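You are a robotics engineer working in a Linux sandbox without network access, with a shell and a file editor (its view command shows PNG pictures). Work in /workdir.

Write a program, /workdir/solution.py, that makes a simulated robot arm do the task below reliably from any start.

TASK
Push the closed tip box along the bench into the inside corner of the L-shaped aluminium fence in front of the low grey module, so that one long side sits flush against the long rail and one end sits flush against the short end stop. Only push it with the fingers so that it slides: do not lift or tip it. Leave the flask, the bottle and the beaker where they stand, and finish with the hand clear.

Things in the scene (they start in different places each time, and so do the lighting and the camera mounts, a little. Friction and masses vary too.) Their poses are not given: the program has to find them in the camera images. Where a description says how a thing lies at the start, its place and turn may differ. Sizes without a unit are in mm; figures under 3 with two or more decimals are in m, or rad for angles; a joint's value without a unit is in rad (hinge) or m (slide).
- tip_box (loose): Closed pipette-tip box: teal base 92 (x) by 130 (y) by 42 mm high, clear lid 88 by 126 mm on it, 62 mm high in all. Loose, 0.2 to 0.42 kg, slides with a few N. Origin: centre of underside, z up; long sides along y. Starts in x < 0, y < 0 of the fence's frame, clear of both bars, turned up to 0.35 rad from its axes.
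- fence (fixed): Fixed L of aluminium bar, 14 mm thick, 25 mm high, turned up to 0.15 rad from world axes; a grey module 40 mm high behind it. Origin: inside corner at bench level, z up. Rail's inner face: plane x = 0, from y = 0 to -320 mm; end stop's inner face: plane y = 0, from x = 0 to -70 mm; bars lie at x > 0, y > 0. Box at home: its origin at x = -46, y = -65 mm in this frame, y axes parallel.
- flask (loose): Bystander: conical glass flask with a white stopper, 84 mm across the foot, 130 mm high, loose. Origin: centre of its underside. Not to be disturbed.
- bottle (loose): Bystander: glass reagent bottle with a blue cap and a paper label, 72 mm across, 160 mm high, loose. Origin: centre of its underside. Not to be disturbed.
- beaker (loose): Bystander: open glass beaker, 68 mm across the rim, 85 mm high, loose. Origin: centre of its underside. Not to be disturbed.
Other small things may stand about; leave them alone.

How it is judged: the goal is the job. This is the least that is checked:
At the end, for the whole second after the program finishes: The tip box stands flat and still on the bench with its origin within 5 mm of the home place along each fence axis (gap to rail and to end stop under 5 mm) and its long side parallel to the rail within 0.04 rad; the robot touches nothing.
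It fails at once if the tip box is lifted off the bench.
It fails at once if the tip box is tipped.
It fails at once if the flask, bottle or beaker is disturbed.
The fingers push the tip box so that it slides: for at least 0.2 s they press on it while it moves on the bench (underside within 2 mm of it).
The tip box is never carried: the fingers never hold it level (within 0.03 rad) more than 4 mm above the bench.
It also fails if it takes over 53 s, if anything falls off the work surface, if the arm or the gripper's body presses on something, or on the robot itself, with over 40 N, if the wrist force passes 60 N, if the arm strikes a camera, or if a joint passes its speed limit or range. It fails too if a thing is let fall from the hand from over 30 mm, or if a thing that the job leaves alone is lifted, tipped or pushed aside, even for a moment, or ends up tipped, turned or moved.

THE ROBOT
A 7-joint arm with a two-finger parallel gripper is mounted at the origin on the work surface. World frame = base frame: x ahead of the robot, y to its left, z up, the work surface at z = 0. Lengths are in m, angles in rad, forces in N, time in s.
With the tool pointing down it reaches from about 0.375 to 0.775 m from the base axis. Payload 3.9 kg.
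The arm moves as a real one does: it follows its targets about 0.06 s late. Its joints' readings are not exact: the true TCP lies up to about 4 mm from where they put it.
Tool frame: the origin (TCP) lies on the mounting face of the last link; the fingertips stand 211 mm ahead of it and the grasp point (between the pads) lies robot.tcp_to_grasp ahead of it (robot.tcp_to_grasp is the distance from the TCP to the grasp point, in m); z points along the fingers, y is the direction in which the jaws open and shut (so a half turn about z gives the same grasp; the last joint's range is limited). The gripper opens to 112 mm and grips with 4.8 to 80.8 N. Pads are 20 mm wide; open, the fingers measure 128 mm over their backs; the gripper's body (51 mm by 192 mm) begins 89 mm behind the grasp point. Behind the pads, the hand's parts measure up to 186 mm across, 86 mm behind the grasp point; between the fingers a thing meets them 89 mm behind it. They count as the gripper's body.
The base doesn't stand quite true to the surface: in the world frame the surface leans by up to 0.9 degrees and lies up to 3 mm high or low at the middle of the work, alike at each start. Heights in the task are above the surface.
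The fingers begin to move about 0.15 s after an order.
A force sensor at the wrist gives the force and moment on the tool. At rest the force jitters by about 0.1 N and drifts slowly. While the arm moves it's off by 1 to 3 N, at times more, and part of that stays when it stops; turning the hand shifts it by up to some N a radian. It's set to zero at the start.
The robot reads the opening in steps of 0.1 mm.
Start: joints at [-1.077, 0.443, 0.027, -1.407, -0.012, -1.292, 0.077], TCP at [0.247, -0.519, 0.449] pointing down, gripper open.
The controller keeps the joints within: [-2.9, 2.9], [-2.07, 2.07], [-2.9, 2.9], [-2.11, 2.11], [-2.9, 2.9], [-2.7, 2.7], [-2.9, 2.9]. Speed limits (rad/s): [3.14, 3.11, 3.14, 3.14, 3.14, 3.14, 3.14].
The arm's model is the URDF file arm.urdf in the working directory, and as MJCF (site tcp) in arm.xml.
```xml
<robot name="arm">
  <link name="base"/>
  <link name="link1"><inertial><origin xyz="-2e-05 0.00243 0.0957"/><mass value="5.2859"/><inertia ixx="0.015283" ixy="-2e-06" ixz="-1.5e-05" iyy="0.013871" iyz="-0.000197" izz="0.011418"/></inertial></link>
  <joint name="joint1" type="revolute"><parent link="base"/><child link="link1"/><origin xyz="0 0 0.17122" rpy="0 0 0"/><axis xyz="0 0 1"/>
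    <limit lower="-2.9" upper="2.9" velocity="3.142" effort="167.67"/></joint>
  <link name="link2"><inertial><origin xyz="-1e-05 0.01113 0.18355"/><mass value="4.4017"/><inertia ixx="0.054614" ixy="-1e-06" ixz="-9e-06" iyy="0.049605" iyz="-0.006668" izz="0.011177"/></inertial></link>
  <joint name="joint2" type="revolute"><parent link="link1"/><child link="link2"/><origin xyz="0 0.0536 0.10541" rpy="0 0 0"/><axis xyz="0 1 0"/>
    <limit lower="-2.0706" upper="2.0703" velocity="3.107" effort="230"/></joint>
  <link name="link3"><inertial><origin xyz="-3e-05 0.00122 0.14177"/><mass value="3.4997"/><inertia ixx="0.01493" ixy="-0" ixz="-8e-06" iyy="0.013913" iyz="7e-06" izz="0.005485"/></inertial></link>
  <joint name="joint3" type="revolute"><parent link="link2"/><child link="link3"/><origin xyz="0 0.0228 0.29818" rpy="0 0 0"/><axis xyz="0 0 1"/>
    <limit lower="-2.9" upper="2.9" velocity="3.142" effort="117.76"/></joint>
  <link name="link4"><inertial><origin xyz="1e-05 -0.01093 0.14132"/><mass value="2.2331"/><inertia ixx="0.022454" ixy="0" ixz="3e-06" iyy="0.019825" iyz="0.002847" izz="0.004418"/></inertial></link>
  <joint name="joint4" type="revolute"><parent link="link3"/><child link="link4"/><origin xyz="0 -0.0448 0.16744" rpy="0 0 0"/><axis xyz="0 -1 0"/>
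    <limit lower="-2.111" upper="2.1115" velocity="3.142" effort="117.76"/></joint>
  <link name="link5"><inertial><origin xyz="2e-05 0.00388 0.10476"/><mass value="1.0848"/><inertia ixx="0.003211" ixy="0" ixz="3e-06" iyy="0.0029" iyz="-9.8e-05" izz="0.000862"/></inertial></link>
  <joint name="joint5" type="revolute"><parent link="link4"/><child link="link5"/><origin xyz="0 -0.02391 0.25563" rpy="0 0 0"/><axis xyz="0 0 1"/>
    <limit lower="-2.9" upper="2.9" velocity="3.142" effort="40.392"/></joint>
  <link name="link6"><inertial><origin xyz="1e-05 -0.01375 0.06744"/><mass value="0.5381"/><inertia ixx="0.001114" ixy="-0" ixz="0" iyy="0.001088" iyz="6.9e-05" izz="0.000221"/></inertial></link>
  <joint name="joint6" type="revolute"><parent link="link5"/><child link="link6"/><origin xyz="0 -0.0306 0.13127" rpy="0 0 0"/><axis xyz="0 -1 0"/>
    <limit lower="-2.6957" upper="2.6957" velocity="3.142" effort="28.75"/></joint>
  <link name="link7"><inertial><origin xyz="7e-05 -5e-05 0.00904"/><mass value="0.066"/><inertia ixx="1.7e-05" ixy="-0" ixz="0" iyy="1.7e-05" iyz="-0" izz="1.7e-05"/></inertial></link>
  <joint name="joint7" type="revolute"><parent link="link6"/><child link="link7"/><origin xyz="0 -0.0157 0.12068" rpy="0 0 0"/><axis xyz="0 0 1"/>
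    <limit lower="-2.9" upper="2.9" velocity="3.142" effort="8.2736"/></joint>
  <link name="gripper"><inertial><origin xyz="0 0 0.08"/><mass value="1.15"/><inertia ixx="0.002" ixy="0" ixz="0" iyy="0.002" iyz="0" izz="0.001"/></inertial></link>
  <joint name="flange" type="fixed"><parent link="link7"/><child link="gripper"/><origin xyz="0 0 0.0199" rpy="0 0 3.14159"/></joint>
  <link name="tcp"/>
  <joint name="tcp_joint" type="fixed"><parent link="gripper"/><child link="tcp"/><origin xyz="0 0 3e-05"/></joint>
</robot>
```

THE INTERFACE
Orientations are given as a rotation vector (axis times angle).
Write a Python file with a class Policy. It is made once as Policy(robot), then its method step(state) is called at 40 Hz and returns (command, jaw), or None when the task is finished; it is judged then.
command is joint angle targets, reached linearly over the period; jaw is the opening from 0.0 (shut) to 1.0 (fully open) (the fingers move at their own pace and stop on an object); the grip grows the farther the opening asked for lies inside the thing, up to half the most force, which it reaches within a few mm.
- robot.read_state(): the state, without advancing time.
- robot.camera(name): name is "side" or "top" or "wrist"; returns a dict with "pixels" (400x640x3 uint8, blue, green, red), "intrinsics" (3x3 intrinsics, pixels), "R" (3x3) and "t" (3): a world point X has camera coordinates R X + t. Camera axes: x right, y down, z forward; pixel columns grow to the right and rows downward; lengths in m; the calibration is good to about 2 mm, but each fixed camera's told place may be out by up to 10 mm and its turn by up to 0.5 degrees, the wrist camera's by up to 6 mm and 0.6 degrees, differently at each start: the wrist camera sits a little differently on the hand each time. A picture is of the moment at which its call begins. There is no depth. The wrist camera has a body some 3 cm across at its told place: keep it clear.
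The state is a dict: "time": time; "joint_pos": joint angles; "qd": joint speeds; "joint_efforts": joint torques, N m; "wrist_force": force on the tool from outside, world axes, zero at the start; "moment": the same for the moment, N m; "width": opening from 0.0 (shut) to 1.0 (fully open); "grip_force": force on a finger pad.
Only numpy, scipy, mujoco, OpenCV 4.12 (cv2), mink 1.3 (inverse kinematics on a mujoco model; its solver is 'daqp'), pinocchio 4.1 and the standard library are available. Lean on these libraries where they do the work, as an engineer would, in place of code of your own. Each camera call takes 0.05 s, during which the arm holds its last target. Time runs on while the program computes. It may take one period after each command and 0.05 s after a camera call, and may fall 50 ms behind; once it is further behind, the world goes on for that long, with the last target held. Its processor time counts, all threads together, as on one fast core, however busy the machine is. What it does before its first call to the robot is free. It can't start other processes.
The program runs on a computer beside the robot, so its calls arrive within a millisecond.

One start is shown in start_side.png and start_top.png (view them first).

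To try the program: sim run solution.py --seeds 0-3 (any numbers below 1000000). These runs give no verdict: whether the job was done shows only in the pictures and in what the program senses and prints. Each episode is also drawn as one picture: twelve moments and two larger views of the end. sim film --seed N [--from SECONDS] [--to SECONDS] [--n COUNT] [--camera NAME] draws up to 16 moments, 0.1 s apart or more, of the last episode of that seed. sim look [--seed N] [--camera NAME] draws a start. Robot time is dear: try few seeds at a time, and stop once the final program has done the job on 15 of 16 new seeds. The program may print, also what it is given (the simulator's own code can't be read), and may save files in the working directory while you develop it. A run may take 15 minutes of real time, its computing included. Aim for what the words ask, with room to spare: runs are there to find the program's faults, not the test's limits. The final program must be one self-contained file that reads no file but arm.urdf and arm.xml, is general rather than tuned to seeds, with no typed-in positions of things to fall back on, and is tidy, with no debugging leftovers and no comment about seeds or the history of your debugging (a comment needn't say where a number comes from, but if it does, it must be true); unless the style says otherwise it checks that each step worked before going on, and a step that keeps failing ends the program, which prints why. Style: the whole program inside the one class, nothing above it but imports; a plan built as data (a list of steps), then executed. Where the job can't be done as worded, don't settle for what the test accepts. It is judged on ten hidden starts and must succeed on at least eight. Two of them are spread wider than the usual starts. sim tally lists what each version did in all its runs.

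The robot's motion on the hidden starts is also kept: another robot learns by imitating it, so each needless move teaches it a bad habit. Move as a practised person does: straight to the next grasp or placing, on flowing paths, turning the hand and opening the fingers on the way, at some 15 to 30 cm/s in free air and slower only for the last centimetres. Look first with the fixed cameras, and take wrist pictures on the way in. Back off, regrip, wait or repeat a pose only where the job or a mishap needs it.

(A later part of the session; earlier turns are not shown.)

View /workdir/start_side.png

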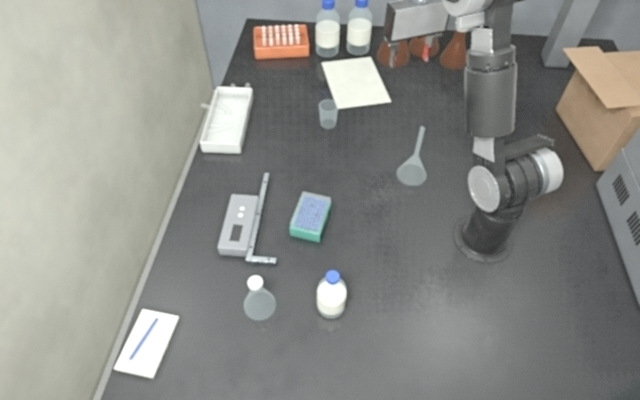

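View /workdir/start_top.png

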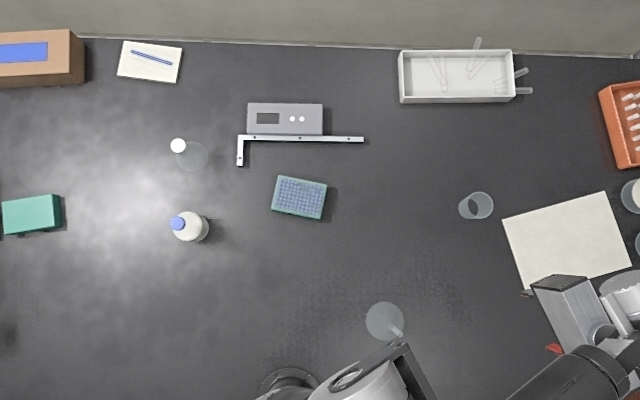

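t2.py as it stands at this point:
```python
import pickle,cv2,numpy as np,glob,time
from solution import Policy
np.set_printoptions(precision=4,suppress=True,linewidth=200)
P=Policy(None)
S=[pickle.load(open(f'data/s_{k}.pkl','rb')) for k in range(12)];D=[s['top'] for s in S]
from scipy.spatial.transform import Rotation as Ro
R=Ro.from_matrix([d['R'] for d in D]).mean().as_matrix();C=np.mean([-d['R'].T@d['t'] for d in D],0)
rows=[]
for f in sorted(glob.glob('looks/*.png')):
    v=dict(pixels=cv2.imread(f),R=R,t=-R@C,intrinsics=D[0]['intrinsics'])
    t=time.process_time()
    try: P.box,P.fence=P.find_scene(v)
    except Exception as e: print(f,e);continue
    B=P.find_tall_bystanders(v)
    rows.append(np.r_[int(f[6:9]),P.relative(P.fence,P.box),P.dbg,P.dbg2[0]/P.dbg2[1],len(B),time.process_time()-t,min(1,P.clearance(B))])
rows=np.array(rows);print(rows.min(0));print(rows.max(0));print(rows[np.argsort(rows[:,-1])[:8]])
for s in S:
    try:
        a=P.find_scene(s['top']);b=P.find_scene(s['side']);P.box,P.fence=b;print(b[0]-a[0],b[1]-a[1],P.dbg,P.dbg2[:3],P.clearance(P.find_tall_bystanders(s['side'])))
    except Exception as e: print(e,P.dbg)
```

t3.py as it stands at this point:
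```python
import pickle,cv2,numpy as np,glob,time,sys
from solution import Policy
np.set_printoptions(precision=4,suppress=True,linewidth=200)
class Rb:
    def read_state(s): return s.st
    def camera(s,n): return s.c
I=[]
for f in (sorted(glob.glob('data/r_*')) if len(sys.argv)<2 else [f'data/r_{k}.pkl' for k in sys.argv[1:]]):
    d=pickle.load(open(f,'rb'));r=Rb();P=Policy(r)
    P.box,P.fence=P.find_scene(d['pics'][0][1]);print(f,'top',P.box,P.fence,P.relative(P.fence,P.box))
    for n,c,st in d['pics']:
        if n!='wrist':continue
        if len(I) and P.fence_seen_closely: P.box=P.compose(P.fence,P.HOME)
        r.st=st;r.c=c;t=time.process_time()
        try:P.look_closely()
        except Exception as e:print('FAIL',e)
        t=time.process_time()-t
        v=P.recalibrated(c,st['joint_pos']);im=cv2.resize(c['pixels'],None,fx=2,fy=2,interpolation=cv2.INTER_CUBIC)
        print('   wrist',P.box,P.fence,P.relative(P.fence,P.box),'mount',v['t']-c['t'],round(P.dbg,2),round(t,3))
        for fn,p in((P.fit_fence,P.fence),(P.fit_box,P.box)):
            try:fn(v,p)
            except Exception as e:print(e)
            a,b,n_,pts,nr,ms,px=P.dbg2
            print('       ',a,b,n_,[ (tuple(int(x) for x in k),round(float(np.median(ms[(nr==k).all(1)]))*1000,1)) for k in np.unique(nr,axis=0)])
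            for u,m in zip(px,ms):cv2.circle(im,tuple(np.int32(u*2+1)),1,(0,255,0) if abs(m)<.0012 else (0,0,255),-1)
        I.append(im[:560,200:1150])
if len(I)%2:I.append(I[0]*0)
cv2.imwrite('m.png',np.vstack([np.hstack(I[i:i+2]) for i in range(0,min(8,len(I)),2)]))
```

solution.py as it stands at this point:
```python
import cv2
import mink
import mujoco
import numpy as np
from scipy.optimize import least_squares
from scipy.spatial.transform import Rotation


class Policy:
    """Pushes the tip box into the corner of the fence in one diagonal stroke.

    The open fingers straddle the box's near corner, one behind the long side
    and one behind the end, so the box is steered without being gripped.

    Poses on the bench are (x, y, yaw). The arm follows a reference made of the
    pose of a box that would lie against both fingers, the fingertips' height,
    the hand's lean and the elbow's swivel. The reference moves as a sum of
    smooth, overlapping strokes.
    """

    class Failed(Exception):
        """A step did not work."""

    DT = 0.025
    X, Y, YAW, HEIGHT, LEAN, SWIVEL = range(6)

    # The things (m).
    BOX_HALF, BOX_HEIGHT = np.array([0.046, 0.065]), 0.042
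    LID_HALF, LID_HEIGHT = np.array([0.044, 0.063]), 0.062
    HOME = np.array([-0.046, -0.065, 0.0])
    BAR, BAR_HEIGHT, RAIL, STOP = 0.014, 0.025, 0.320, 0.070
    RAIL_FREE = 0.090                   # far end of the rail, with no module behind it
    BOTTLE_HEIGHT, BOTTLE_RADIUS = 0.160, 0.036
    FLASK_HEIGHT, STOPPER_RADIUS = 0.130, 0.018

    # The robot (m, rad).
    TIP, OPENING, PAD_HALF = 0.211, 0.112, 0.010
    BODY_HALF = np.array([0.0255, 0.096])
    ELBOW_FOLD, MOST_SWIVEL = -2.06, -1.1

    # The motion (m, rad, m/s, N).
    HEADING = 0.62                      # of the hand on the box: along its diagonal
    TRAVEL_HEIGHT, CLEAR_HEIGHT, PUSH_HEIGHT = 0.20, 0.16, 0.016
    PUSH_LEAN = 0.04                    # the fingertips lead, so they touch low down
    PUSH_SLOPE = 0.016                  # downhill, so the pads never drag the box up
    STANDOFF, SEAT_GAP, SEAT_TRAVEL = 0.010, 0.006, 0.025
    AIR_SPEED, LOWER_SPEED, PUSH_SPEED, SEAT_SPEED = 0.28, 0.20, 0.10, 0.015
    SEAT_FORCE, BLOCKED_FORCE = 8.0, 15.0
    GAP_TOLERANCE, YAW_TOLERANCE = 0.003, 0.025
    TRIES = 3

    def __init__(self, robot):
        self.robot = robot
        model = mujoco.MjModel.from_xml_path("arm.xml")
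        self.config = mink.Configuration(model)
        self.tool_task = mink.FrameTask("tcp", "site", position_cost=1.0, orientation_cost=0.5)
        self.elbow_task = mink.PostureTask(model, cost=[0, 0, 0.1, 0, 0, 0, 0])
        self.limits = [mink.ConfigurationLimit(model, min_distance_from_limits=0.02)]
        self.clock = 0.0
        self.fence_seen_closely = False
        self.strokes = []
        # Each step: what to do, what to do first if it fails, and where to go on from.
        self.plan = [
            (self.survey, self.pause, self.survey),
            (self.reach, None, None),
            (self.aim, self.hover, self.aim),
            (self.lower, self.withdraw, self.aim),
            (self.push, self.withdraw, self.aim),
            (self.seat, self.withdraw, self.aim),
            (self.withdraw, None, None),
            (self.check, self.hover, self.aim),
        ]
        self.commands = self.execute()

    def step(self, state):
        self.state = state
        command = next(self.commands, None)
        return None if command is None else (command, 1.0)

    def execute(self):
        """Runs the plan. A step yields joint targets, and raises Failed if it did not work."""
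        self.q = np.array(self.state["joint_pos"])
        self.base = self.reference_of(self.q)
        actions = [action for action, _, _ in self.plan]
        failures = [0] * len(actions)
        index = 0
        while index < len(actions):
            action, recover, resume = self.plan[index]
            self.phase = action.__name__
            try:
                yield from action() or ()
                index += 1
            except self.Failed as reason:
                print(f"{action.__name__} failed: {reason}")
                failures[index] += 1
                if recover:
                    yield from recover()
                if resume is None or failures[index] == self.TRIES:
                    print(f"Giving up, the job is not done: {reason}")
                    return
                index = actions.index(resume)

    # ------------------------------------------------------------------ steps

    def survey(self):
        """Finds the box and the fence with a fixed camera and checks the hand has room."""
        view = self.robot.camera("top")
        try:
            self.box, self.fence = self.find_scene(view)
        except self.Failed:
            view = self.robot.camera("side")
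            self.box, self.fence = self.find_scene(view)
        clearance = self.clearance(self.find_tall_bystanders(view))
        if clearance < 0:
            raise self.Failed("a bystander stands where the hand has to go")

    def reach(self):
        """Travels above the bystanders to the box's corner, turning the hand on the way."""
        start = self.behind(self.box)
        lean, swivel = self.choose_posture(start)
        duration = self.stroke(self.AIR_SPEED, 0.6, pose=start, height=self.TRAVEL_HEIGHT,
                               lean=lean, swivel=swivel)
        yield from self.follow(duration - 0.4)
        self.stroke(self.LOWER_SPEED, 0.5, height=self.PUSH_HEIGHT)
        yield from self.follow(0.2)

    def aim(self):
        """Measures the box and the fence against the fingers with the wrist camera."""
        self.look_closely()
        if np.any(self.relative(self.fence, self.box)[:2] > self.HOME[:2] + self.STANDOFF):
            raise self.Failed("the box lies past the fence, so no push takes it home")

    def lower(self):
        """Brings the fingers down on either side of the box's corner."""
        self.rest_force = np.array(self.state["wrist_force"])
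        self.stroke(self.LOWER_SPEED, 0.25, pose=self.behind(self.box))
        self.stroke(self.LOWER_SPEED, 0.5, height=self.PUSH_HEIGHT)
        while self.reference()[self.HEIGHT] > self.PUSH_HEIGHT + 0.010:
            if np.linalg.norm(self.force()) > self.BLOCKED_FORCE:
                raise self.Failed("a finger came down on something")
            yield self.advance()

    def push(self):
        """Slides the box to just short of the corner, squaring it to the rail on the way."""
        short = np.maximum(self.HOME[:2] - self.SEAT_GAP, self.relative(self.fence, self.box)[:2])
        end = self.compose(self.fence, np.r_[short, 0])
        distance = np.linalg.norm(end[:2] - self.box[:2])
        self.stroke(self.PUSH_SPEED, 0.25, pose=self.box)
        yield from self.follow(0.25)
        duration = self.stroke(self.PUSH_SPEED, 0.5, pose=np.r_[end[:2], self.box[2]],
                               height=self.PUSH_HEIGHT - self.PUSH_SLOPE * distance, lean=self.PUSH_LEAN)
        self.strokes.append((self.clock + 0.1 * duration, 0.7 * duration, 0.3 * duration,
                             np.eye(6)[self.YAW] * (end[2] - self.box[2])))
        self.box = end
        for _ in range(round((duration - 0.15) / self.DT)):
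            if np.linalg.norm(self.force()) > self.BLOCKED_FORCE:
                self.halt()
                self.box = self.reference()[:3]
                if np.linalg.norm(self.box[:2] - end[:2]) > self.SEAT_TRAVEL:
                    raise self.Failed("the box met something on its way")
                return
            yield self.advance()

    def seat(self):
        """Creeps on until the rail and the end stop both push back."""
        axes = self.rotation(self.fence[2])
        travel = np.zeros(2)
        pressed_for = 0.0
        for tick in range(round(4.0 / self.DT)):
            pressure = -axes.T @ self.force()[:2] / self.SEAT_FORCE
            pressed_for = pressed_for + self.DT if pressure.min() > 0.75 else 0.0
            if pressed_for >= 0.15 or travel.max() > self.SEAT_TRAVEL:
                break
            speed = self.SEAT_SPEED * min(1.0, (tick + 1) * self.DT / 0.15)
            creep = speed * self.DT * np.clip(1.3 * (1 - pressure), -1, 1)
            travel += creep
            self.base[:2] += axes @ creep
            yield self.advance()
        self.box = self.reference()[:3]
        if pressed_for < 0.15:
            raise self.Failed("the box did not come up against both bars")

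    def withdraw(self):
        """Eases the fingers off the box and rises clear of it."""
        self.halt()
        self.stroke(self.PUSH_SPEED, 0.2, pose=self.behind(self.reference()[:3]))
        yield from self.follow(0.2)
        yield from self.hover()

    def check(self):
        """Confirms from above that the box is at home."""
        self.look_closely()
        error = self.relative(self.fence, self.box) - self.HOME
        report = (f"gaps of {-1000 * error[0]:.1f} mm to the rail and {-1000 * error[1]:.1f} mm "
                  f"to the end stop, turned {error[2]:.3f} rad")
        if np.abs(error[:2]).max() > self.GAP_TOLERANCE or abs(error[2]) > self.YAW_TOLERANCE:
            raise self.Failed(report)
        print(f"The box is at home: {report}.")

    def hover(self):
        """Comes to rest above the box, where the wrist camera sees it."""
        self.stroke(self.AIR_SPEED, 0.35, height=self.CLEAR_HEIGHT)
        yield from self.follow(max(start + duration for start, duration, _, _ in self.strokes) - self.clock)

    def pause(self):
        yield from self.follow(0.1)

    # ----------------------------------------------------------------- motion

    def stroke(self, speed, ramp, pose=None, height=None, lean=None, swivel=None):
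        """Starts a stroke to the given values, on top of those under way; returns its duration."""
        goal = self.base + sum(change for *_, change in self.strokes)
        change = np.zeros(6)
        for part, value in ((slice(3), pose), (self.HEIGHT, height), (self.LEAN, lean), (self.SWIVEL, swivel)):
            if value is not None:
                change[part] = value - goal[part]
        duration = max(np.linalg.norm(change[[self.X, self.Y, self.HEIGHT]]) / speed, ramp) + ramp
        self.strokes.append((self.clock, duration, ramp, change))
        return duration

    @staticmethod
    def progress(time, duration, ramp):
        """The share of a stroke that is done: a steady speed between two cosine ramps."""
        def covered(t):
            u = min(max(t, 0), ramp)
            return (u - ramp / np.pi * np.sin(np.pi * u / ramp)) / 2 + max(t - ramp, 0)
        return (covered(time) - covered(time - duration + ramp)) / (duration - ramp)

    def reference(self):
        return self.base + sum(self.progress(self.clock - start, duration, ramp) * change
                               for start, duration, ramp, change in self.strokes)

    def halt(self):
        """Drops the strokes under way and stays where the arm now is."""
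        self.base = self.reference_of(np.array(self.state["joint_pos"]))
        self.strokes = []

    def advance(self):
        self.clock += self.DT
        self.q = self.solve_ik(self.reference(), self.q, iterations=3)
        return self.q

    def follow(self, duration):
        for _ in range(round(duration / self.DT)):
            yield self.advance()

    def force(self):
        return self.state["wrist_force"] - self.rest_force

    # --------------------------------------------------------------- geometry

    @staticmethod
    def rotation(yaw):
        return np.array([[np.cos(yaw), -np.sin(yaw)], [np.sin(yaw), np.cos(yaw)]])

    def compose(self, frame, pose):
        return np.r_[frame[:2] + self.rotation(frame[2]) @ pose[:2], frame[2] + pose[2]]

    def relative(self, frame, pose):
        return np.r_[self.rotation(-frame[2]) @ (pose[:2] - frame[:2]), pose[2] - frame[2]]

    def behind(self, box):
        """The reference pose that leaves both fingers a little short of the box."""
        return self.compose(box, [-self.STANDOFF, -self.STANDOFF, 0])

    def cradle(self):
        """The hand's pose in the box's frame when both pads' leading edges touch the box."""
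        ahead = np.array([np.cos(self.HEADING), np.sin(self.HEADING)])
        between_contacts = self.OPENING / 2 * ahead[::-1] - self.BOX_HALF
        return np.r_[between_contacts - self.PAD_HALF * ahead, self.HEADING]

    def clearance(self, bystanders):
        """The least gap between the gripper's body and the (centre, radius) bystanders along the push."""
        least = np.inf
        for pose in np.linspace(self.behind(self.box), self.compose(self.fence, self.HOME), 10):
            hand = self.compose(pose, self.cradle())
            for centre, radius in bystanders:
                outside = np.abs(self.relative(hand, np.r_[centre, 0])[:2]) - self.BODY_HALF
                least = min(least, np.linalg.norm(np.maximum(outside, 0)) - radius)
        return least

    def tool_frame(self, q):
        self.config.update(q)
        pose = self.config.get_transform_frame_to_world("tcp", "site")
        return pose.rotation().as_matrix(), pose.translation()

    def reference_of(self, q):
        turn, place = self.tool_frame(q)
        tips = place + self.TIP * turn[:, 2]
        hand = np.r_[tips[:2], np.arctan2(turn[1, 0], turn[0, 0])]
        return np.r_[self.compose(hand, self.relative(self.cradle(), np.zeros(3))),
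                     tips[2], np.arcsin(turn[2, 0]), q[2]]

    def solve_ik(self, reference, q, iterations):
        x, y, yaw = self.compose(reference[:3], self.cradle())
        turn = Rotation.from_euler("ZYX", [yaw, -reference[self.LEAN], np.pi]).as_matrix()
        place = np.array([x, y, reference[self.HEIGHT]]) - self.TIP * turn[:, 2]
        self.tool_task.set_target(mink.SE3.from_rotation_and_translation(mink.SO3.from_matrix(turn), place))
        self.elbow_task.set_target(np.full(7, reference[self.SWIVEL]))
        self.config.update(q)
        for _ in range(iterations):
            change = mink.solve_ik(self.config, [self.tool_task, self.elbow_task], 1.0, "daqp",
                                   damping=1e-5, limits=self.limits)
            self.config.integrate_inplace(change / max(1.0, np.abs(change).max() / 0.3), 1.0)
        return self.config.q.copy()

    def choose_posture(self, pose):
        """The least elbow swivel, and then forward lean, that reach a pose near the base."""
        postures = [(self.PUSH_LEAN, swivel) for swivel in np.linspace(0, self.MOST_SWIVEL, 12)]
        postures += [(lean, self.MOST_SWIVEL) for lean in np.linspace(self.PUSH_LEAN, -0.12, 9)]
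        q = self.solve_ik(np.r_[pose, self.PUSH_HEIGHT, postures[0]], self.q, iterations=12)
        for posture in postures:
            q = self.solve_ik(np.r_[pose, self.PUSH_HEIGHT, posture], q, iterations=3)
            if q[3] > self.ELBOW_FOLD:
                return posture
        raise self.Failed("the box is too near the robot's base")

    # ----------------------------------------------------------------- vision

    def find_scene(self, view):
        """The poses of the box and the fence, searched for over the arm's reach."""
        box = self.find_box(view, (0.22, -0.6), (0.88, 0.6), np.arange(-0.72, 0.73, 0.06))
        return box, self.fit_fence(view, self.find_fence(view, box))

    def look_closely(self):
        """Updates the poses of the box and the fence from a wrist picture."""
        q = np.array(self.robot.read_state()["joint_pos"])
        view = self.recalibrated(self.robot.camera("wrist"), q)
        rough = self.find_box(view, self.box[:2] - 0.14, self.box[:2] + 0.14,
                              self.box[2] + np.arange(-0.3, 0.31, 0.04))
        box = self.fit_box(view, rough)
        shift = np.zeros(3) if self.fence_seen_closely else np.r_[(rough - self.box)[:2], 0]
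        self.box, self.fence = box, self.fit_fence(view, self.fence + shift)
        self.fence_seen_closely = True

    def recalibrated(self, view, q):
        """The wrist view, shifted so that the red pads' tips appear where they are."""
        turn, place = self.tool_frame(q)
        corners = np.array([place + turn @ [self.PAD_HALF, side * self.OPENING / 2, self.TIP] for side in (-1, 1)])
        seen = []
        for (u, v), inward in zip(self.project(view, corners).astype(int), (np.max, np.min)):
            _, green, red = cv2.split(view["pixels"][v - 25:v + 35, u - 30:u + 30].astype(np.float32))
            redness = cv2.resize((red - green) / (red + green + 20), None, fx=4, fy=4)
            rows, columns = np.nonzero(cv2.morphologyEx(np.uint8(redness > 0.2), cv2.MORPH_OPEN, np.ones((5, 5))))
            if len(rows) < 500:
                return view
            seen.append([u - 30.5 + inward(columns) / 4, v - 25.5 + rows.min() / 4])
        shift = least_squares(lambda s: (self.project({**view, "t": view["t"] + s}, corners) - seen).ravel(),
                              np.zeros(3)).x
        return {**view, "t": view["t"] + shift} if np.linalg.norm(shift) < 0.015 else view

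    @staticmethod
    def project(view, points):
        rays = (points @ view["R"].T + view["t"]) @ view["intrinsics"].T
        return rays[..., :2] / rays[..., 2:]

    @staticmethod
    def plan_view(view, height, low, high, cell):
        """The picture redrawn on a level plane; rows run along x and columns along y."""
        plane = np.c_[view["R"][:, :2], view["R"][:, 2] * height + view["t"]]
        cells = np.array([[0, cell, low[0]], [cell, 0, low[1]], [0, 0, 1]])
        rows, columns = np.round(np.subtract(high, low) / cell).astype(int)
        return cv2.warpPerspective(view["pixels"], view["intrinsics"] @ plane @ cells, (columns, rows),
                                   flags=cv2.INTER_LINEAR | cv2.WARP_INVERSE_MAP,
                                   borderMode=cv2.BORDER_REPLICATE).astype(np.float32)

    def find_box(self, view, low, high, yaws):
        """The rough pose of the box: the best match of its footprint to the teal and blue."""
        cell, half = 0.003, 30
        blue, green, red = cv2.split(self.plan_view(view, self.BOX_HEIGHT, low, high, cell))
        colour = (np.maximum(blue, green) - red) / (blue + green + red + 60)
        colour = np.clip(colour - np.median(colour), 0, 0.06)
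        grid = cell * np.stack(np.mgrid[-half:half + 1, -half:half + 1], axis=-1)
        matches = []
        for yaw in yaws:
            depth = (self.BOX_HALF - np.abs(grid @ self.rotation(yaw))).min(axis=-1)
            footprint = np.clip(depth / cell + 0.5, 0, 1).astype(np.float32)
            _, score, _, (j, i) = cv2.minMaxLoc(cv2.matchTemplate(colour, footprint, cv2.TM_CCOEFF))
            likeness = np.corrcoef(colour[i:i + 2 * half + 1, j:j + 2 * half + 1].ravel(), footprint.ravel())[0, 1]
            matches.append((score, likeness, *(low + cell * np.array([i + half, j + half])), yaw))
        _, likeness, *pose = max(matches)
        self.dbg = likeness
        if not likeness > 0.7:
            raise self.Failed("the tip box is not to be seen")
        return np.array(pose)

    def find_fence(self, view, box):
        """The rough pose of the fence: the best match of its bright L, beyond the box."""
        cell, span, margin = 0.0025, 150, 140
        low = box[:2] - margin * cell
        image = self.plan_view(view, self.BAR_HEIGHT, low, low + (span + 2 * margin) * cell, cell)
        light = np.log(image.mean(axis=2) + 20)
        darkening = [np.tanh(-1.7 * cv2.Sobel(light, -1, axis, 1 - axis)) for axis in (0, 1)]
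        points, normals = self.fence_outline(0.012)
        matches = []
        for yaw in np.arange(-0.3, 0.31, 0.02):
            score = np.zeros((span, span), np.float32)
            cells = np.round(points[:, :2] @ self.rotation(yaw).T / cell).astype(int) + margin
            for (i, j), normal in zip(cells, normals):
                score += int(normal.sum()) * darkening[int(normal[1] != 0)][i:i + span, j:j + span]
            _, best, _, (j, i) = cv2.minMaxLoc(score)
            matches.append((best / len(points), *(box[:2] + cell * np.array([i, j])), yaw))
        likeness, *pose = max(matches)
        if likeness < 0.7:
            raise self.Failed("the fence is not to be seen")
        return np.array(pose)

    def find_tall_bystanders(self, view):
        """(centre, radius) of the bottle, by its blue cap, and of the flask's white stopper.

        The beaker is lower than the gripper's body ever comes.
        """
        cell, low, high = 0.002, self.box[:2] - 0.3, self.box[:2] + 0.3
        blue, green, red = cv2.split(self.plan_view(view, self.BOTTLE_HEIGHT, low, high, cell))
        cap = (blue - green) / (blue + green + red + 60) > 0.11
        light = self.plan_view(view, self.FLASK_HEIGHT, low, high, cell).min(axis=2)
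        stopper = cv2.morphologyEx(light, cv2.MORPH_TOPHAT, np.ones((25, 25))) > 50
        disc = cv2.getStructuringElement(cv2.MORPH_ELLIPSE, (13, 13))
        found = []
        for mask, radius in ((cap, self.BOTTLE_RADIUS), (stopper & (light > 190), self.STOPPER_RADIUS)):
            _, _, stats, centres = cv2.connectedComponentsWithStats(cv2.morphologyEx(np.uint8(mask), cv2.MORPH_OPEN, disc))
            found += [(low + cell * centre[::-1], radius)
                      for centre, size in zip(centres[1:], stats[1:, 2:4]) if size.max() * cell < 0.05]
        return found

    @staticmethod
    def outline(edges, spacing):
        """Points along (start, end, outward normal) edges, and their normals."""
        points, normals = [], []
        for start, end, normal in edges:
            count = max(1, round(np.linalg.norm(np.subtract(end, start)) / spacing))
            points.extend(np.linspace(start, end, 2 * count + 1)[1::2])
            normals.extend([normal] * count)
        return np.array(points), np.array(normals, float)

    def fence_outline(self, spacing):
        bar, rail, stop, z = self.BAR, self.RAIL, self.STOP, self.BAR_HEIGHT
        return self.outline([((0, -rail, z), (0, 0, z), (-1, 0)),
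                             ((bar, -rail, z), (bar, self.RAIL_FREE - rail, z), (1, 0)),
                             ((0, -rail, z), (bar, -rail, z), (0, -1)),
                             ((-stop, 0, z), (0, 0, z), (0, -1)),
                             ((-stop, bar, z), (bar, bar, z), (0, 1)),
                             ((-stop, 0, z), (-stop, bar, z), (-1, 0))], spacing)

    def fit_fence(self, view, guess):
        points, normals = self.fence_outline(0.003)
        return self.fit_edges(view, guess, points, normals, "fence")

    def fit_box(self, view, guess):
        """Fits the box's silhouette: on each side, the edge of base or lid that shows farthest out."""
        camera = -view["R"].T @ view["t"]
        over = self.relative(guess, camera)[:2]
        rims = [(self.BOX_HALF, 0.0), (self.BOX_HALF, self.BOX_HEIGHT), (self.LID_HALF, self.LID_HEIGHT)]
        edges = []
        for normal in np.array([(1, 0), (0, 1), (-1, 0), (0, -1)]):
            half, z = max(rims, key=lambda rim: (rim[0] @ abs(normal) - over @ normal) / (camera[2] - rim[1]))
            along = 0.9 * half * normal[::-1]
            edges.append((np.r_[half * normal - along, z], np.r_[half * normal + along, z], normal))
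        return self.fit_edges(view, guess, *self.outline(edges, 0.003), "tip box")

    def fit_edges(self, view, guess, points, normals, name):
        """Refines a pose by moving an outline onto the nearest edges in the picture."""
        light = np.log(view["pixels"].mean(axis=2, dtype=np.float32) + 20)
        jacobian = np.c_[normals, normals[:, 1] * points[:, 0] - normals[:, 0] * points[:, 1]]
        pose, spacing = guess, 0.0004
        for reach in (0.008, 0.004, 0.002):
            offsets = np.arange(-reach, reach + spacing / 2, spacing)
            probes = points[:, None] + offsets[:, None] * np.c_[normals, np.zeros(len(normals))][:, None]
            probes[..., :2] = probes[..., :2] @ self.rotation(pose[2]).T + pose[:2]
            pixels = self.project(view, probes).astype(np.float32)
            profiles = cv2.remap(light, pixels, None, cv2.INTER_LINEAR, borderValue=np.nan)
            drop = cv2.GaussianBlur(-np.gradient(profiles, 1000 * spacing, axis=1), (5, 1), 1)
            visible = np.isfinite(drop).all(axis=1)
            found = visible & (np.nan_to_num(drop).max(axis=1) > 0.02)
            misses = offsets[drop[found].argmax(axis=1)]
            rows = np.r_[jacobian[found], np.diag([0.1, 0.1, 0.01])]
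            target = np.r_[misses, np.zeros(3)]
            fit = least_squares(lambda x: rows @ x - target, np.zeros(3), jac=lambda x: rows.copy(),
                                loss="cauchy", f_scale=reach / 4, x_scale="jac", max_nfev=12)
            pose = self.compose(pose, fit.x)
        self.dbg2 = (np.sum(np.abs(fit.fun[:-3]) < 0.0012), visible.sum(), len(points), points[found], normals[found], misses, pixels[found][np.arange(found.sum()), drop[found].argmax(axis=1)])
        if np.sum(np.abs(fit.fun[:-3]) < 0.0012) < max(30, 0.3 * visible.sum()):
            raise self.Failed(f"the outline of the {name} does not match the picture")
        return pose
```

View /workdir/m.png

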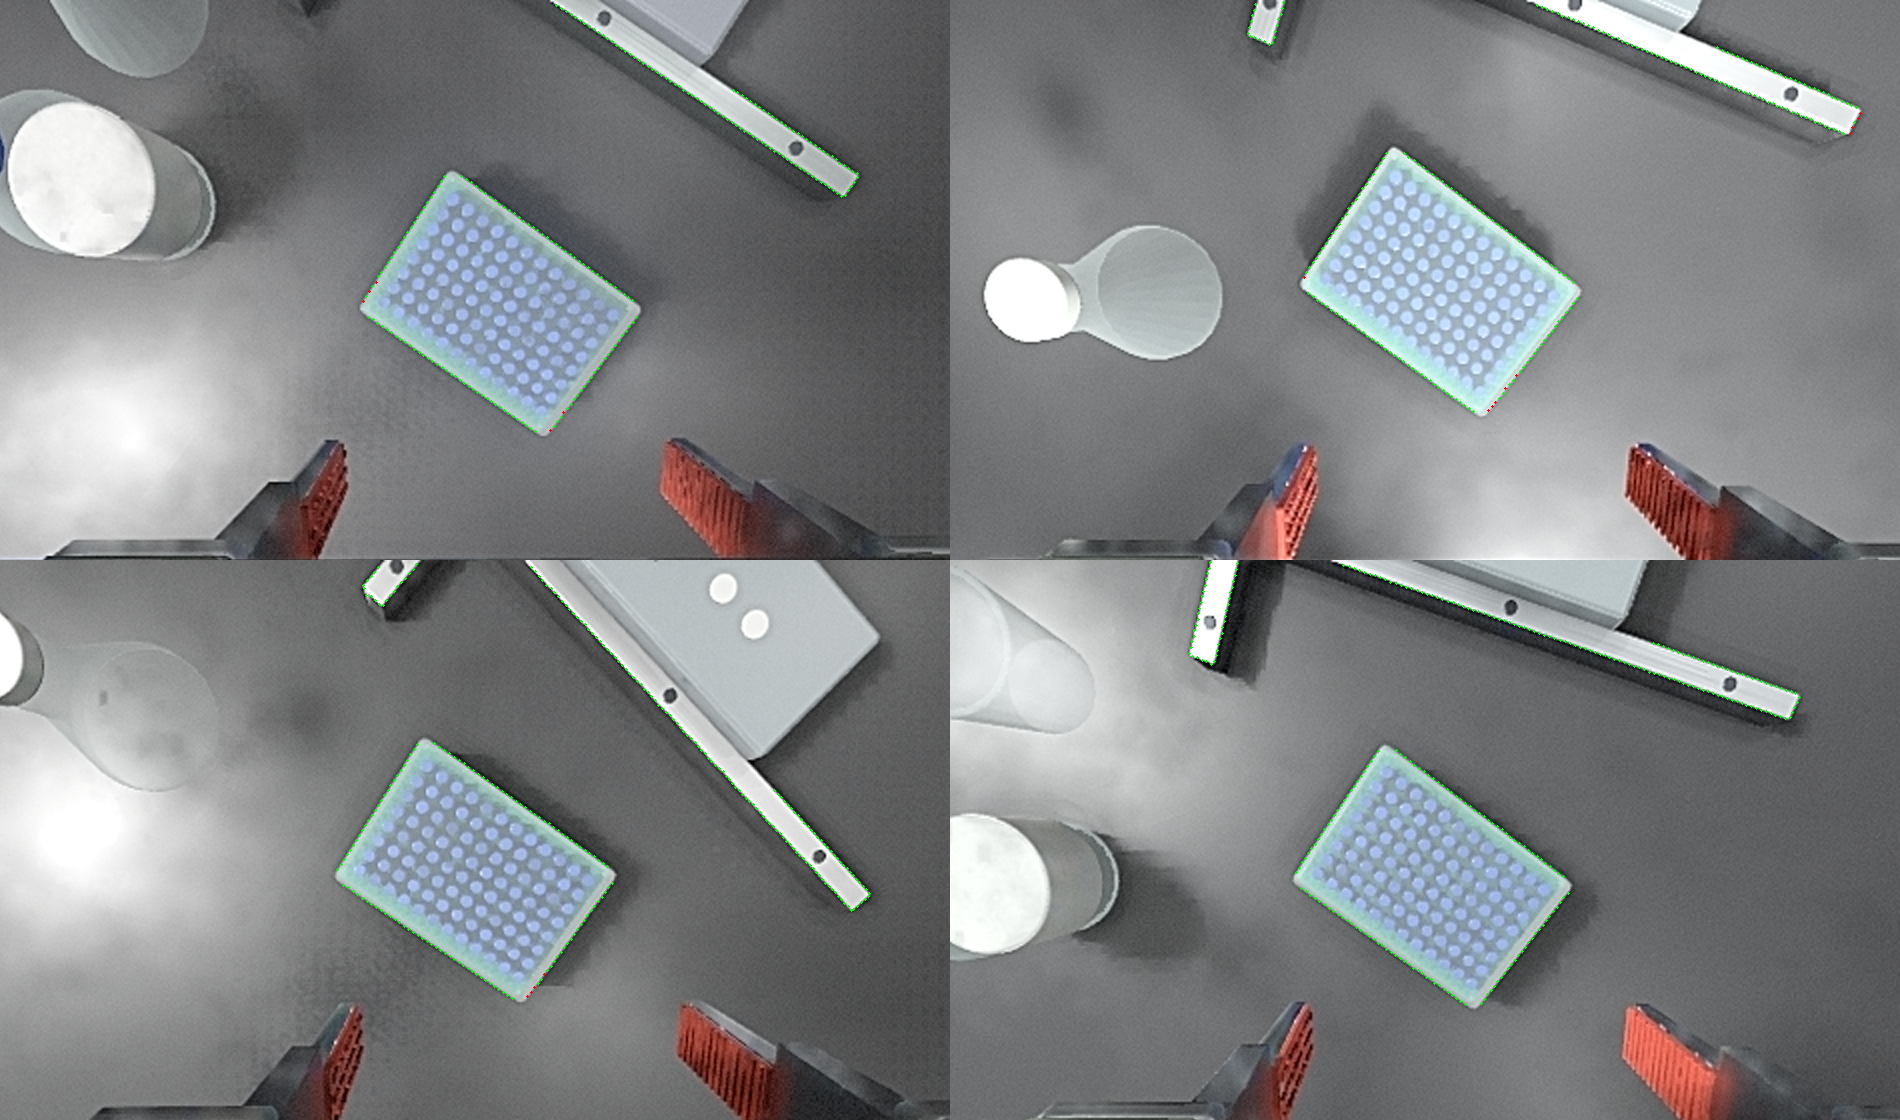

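```bash
cd /workdir; export OMP_NUM_THREADS=1 OPENBLAS_NUM_THREADS=1
python - <<'E'
s=open('solution.py').read()
s=s.replace("self.plan_view(view, self.BOX_HEIGHT, low, high, cell))","self.plan_view(view, self.BOX_HEIGHT / 2, low, high, cell))")
s=s.replace("        self.robot = robot\n","        self.robot = robot\n        cv2.setNumThreads(1)\n")
open('solution.py','w').write(s)
E
python -m cProfile -s cumtime t3.py 2>&1 | grep -E "solution.py|least_squares.py|matchTemplate|corrcoef|remap|_mean|wrist|top" | head -40; python t2.py | tail -12
```

```text
data/r_4245.pkl top [0.469 0.066 0.06 ] [0.5993 0.2691 0.1392] [-0.1572 -0.183  -0.0792]
   wrist [0.483  0.055  0.0805] [0.6094 0.256  0.1505] [-0.1551 -0.1798 -0.07  ] mount [-0.0038  0.0058 -0.0008] 0.96 0.127
data/r_4726.pkl top [ 0.418  0.051 -0.42 ] [ 0.5991  0.1626 -0.1346] [-0.1645 -0.1349 -0.2854]
   wrist [ 0.4368  0.0463 -0.3941] [ 0.6134  0.1577 -0.1273] [-0.161  -0.1329 -0.2668] mount [0.0025 0.0068 0.0021] 0.97 0.127
data/r_6684.pkl top [0.514 0.066 0.   ] [ 0.6748  0.1824 -0.1468] [-0.142  -0.1387  0.1468]
   wrist [0.512  0.0647 0.0225] [ 0.6689  0.1813 -0.1333] [-0.1401 -0.1364  0.1558] mount [ 0.0015  0.0062 -0.0011] 0.97 0.118
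data/r_7703.pkl top [ 0.52   0.027 -0.42 ] [ 0.6876  0.1631 -0.1196] [-0.1501 -0.1551 -0.3004]
   wrist [ 0.5176  0.0216 -0.4352] [ 0.6818  0.1554 -0.116 ] [-0.1476 -0.1519 -0.3192] mount [0.0013 0.0071 0.0018] 0.96 0.125
        2    0.000    0.000    0.572    0.286 solution.py:1(<module>)
        8    0.019    0.002    0.535    0.067 solution.py:368(find_box)
        4    0.000    0.000    0.501    0.125 solution.py:321(find_scene)
        4    0.000    0.000    0.497    0.124 solution.py:326(look_closely)
      164    0.401    0.002    0.401    0.002 {matchTemplate}
       20    0.036    0.002    0.357    0.018 solution.py:462(fit_edges)
       12    0.000    0.000    0.229    0.019 solution.py:446(fit_fence)
        4    0.148    0.037    0.204    0.051 solution.py:388(find_fence)
       68    0.004    0.000    0.180    0.003 least_squares.py:266(least_squares)
        8    0.001    0.000    0.141    0.018 solution.py:450(fit_box)
      227    0.012    0.000    0.134    0.001 _methods.py:117(_mean)
      164    0.003    0.000    0.035    0.000 _function_base_impl.py:2923(corrcoef)
        8    0.002    0.000    0.034    0.004 solution.py:337(recalibrated)
       12    0.001    0.000    0.025    0.002 solution.py:358(plan_view)
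      204    0.016    0.000    0.016    0.000 solution.py:353(project)
      679    0.006    0.000    0.014    0.000 least_squares.py:234(loss_function)
       24    0.001    0.000    0.012    0.001 solution.py:427(outline)
       16    0.000    0.000    0.010    0.001 solution.py:437(fence_outline)
        4    0.000    0.000    0.009    0.002 solution.py:52(__init__)
      815    0.001    0.000    0.007    0.000 least_squares.py:262(__call__)
      679    0.005    0.000    0.005    0.000 least_squares.py:204(cauchy)
      424    0.004    0.000    0.005    0.000 solution.py:253(rotation)
       60    0.004    0.000    0.004    0.000 {remap}
       60    0.001    0.000    0.004    0.000 solution.py:257(compose)
       68    0.001    0.000    0.004    0.000 least_squares.py:102(prepare_bounds)
      360    0.003    0.000    0.003    0.000 solution.py:479(<lambda>)
      136    0.001    0.000    0.002    0.000 solution.py:349(<lambda>)
        8    0.000    0.000    0.002    0.000 _arraysetops_impl.py:145(unique)
        1    0.000    0.000    0.002    0.002 _arraysetops_impl.py:1(<module>)
        1    0.000    0.000    0.001    0.001 least_squares.py:1(<module>)
        1    0.000    0.000    0.001    0.001 printoptions.py:1(<module>)
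        8    0.000    0.000    0.001    0.000 _arraysetops_impl.py:348(_unique1d)
[0.    0.024 0.   ] [-0.0024  0.0052  0.0041] 0.7614111470791343 (np.int64(114), np.int64(198), 198) 0.1334685049631512
[0.006 0.    0.   ] [0.0005 0.0124 0.0058] 0.745548593786986 (np.int64(107), np.int64(198), 198) 0.09057716150674658
[0.006 0.006 0.   ] [ 0.0036 -0.0119 -0.0053] 0.7985084326119689 (np.int64(114), np.int64(198), 198) 0.05213490081902545
[-0.012  0.027  0.   ] [-0.0177  0.0118  0.0068] 0.816971415355468 (np.int64(120), np.int64(198), 198) 0.09585858790872442
[0.003 0.024 0.06 ] [-0.0003  0.0078  0.0105] 0.747391806069791 (np.int64(106), np.int64(198), 198) 0.0900600931712096
[0.006 0.027 0.   ] [0.0025 0.0096 0.0104] 0.7714056296321866 (np.int64(115), np.int64(198), 198) inf
[ 0.003  0.03  -0.06 ] [ 0.0032  0.0042 -0.0028] 0.7574795150632636 (np.int64(111), np.int64(198), 198) 0.10272813460160049
[0.006 0.024 0.   ] [0.0027 0.0114 0.0008] 0.8152032004146651 (np.int64(107), np.int64(198), 198) 0.09882613034101052
[-0.009  0.042  0.   ] [-0.014   0.0236  0.0163] 0.797468570110062 (np.int64(104), np.int64(198), 198) 0.1105949762477103
[-0.006  0.015 -0.06 ] [-0.0118 -0.0097  0.0106] 0.8251077467756404 (np.int64(97), np.int64(198), 198) 0.08157993805483078
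[-0.003  0.039  0.   ] [-0.0039  0.02    0.0076] 0.8097966466514624 (np.int64(112), np.int64(198), 198) 0.2848217941918837
[0.027 0.009 0.   ] [0.0189 0.0022 0.0051] 0.7991244955251107 (np.int64(105), np.int64(198), 198) 0.06371077727155934
```

```bash
cd /workdir; export OMP_NUM_THREADS=1 OPENBLAS_NUM_THREADS=1
python - <<'E'
s=open('solution.py').read()
def rep(a,b):
    global s
    assert s.count(a)==1,a
    s=s.replace(a,b)
def between(a,b,new):
    global s
    i=s.index(a);j=s.index(b,i) if b else len(s)
    s=s[:i]+new+s[j:]
rep("        self.fence_seen_closely = False\n","")
between("    def find_scene","    def recalibrated",'''    def find_scene(self, view):
        """The poses of the box and the fence, searched for over the arm's reach."""
        box = self.find_box(view, (0.22, -0.6), (0.88, 0.6), np.linspace(-0.72, 0.72, 25))
        fence = self.find_fence(view, box[:2], box[:2] + 0.36, np.linspace(-0.3, 0.3, 31), spacing=0.012)
        return box, self.fit_fence(view, fence)

    def look_closely(self):
        """Updates the poses of the box and the fence from a wrist picture."""
        q = np.array(self.robot.read_state()["joint_pos"])
        view = self.recalibrated(self.robot.camera("wrist"), q)
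        box = self.find_box(view, self.box[:2] - 0.14, self.box[:2] + 0.14,
                            self.box[2] + np.linspace(-0.3, 0.3, 11))
        fence = self.find_fence(view, self.fence[:2] - 0.03, self.fence[:2] + 0.03, [self.fence[2]], spacing=0.003)
        self.box, self.fence = self.fit_box(view, box), self.fit_fence(view, fence)

''')
rep("cell, half = 0.003, 30","cell, half = 0.004, 22")
between("    def find_fence","    def find_tall",'''    def find_fence(self, view, low, high, yaws, spacing):
        """The rough pose of the fence: the best match of its bright L, with the corner in low..high."""
        cell, margin = 0.0025, 140
        rows, columns = np.round((high - low) / cell).astype(int)
        image = self.plan_view(view, self.BAR_HEIGHT, low - margin * cell, high + margin * cell, cell)
        light = np.log(cv2.cvtColor(image, cv2.COLOR_BGR2GRAY) + 20)
        darkening = [np.tanh(-1.7 * cv2.Sobel(light, -1, axis, 1 - axis)) for axis in (0, 1)]
        points, normals = self.fence_outline(spacing)
        matches = []
        for yaw in yaws:
            score = np.zeros((rows, columns), np.float32)
            cells = np.round(points[:, :2] @ self.rotation(yaw).T / cell).astype(int) + margin
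            for (i, j), (along_x, along_y) in zip(cells.tolist(), normals.tolist()):
                score += (along_x + along_y) * darkening[along_y != 0][i:i + rows, j:j + columns]
            _, best, _, (j, i) = cv2.minMaxLoc(score)
            matches.append((best, *(low + cell * np.array([i, j])), yaw))
        return np.array(max(matches)[1:])

''')
between('        light = np.log(view["pixels"].mean',None,'''        grey = cv2.cvtColor(view["pixels"], cv2.COLOR_BGR2GRAY).astype(np.float32)
        jacobian = np.c_[normals, normals[:, 1] * points[:, 0] - normals[:, 0] * points[:, 1]]
        pose, spacing = guess, 0.0004
        for reach in (0.006, 0.004, 0.0028):
            offsets = np.arange(-reach, reach + spacing / 2, spacing)
            probes = np.repeat(points[:, None], len(offsets), axis=1)
            probes[..., :2] += offsets[:, None] * normals[:, None]
            probes[..., :2] = probes[..., :2] @ self.rotation(pose[2]).T + pose[:2]
            pixels = self.project(view, probes).astype(np.float32)
            profiles = np.log(cv2.remap(grey, pixels, None, cv2.INTER_LINEAR, borderValue=np.nan) + 20)
            drop = cv2.GaussianBlur(-np.gradient(profiles, 1000 * spacing, axis=1), (5, 1), 1)
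            visible = np.isfinite(drop).all(axis=1)
            found = visible & (np.nan_to_num(drop).max(axis=1) > 0.02)
            misses = offsets[drop[found].argmax(axis=1)]
            change = np.zeros(3)
            for _ in range(6):
                weighted = jacobian[found].T / (1 + ((jacobian[found] @ change - misses) / (reach / 3)) ** 2)
                change = np.linalg.solve(weighted @ jacobian[found] + np.diag([1e-2, 1e-2, 1e-4]), weighted @ misses)
            pose = self.compose(pose, change)
        matched = np.sum(np.abs(jacobian[found] @ change - misses) < 0.002)
        self.dbg2 = (matched, visible.sum(), len(points), points[found], normals[found], misses, pixels[found][np.arange(found.sum()), drop[found].argmax(axis=1)])
        if matched < max(30, 0.4 * visible.sum()):
            raise self.Failed(f"the outline of the {name} does not match the picture")
        return pose
''')
open('solution.py','w').write(s)
E
sed -i 's/if len(I) and P.fence_seen_closely: P.box=P.compose(P.fence,P.HOME)/k_+=1\n        if k_>1: P.box=P.compose(P.fence,P.HOME)/; s/^    for n,c,st in/    k_=0\n    for n,c,st in/' t3.py
python t2.py; python t3.py; cat solution.py hook.py > dev.py; sim run dev.py --seeds 0-1
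```

```text
[100.      -0.1699  -0.2222  -0.3839   0.9103   0.6717   0.       0.0758   0.0102]
[199.      -0.1344  -0.1284   0.3544   0.9594   0.8838   3.       0.1204   1.    ]
[[160.      -0.1455  -0.1829  -0.3839   0.9431   0.7727   1.       0.0963   0.0102]
 [198.      -0.144   -0.1411  -0.2208   0.9501   0.7323   3.       0.0933   0.0471]
 [130.      -0.1413  -0.1783   0.0311   0.9545   0.8283   1.       0.0764   0.0485]
 [197.      -0.1547  -0.135   -0.3486   0.9517   0.8384   2.       0.0971   0.0487]
 [134.      -0.1562  -0.1523   0.1347   0.9358   0.7879   2.       0.1053   0.054 ]
 [126.      -0.163   -0.2112   0.3102   0.9487   0.798    2.       0.0894   0.055 ]
 [118.      -0.1506  -0.2153   0.2787   0.9464   0.803    1.       0.1046   0.0623]
 [125.      -0.1628  -0.1517   0.2362   0.9494   0.8687   1.       0.0881   0.0642]]
[0.   0.02 0.  ] [-0.002   0.0053 -0.0002] 0.7679494382713142 (np.int64(122), np.int64(198), 198) 0.13185553293712163
[0.004 0.    0.   ] [0.0013 0.0139 0.0009] 0.7492794095904945 (np.int64(134), np.int64(198), 198) 0.08819707913811967
[ 0.004  0.004 -0.06 ] [ 0.0044 -0.0141 -0.01  ] 0.797467404197551 (np.int64(123), np.int64(198), 198) 0.05337451151619426
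[-0.012  0.028  0.   ] [-0.017   0.0114  0.0029] 0.818841670850051 (np.int64(133), np.int64(198), 198) 0.09484586637488605
[0.004 0.024 0.06 ] [0.0002 0.0099 0.0075] 0.748102886474034 (np.int64(126), np.int64(198), 198) 0.08846988218476436
[0.008 0.028 0.   ] [0.0031 0.0106 0.0089] 0.7742829749940517 (np.int64(117), np.int64(198), 198) inf
[ 0.     0.032 -0.06 ] [ 0.0036  0.0028 -0.0113] 0.7615627623961291 (np.int64(133), np.int64(198), 198) 0.10323444111075514
[0.004 0.028 0.   ] [ 0.0026  0.0083 -0.001 ] 0.8182779178539366 (np.int64(136), np.int64(198), 198) 0.10173201601362321
[-0.012  0.044  0.   ] [-0.0127  0.0232  0.0048] 0.800115591268537 (np.int64(126), np.int64(198), 198) 0.1110060391675149
[-0.004  0.016 -0.06 ] [-0.0105 -0.0124  0.0021] 0.8300857710804748 (np.int64(129), np.int64(198), 198) 0.08212343185582023
[-0.004  0.044  0.   ] [-0.0034  0.0201  0.0047] 0.8146028408426299 (np.int64(127), np.int64(198), 198) 0.2833764880925815
[0.024 0.008 0.   ] [ 0.0192 -0.002   0.0004] 0.8013352902007292 (np.int64(122), np.int64(198), 198) 0.06457846194850951
data/r_4245.pkl top [0.472 0.068 0.06 ] [0.5984 0.2693 0.1413] [-0.1535 -0.1815 -0.0813]
   wrist [0.483  0.0554 0.0781] [0.6093 0.2558 0.151 ] [-0.1549 -0.1791 -0.073 ] mount [-0.0038  0.0058 -0.0008] 0.96 0.084
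        100 100 198 [((-1, 0), 0.0), ((0, -1), 0.0), ((1, 0), 0.0)]
        128 128 128 [((-1, 0), -0.4), ((0, -1), -0.8), ((0, 1), -0.8), ((1, 0), -0.4)]
data/r_4726.pkl top [ 0.42   0.052 -0.42 ] [ 0.5982  0.1626 -0.1335] [-0.1619 -0.1334 -0.2865]
   wrist [ 0.437   0.0466 -0.3974] [ 0.6133  0.1576 -0.1272] [-0.1608 -0.1324 -0.2702] mount [0.0025 0.0068 0.0021] 0.97 0.081
        116 116 198 [((-1, 0), 0.4), ((0, -1), 0.0), ((0, 1), 0.4), ((1, 0), 0.8)]
        128 128 128 [((-1, 0), -0.4), ((0, -1), -0.8), ((0, 1), -0.8), ((1, 0), -0.4)]
data/r_6684.pkl top [0.512 0.068 0.   ] [ 0.6738  0.183  -0.1438] [-0.1437 -0.137   0.1438]
   wrist [0.512  0.0652 0.0224] [ 0.6687  0.1813 -0.1327] [-0.14   -0.1358  0.1551] mount [ 0.0015  0.0062 -0.0011] 0.96 0.078
        146 146 198 [((-1, 0), 0.0), ((0, -1), 0.0), ((0, 1), 0.4), ((1, 0), 0.0)]
        128 128 128 [((-1, 0), -0.4), ((0, -1), -0.8), ((0, 1), -0.8), ((1, 0), -0.4)]
data/r_7703.pkl top [ 0.52   0.028 -0.42 ] [ 0.6864  0.1628 -0.1163] [-0.1496 -0.1532 -0.3037]
   wrist [ 0.5176  0.0217 -0.4361] [ 0.6818  0.1553 -0.1163] [-0.1476 -0.1517 -0.3198] mount [0.0013 0.0071 0.0018] 0.97 0.076
        163 163 198 [((-1, 0), 0.0), ((0, -1), 0.4), ((0, 1), 0.4), ((1, 0), 0.4)]
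        128 128 128 [((-1, 0), -0.4), ((0, -1), -0.4), ((0, 1), -0.4), ((1, 0), -0.4)]
seed 0: ran (13.25 s)
  peaks (forces smoothed over 0.04 s; joint_speed as a share of its limit): {'wrist_N': 12.3, 'joint_speed': 0.2}
  printed:
    check failed: gaps of 2.5 mm to the rail and -0.2 mm to the end stop, turned -0.034 rad
    The box is at home: gaps of -1.1 mm to the rail and -1.4 mm to the end stop, turned -0.013 rad.
    saved 6684
seed 1: ran (13.47 s)
  peaks (forces smoothed over 0.04 s; joint_speed as a share of its limit): {'wrist_N': 12.61, 'joint_speed': 0.22}
  printed:
    check failed: gaps of 0.9 mm to the rail and -2.2 mm to the end stop, turned -0.031 rad
    The box is at home: gaps of -1.1 mm to the rail and -2.6 mm to the end stop, turned -0.011 rad.
    saved 4245
seed 0 drawn, picture: /workdir/pics/film_18_0.png
seed 1 drawn, picture: /workdir/pics/film_18_1.png
2 run
```

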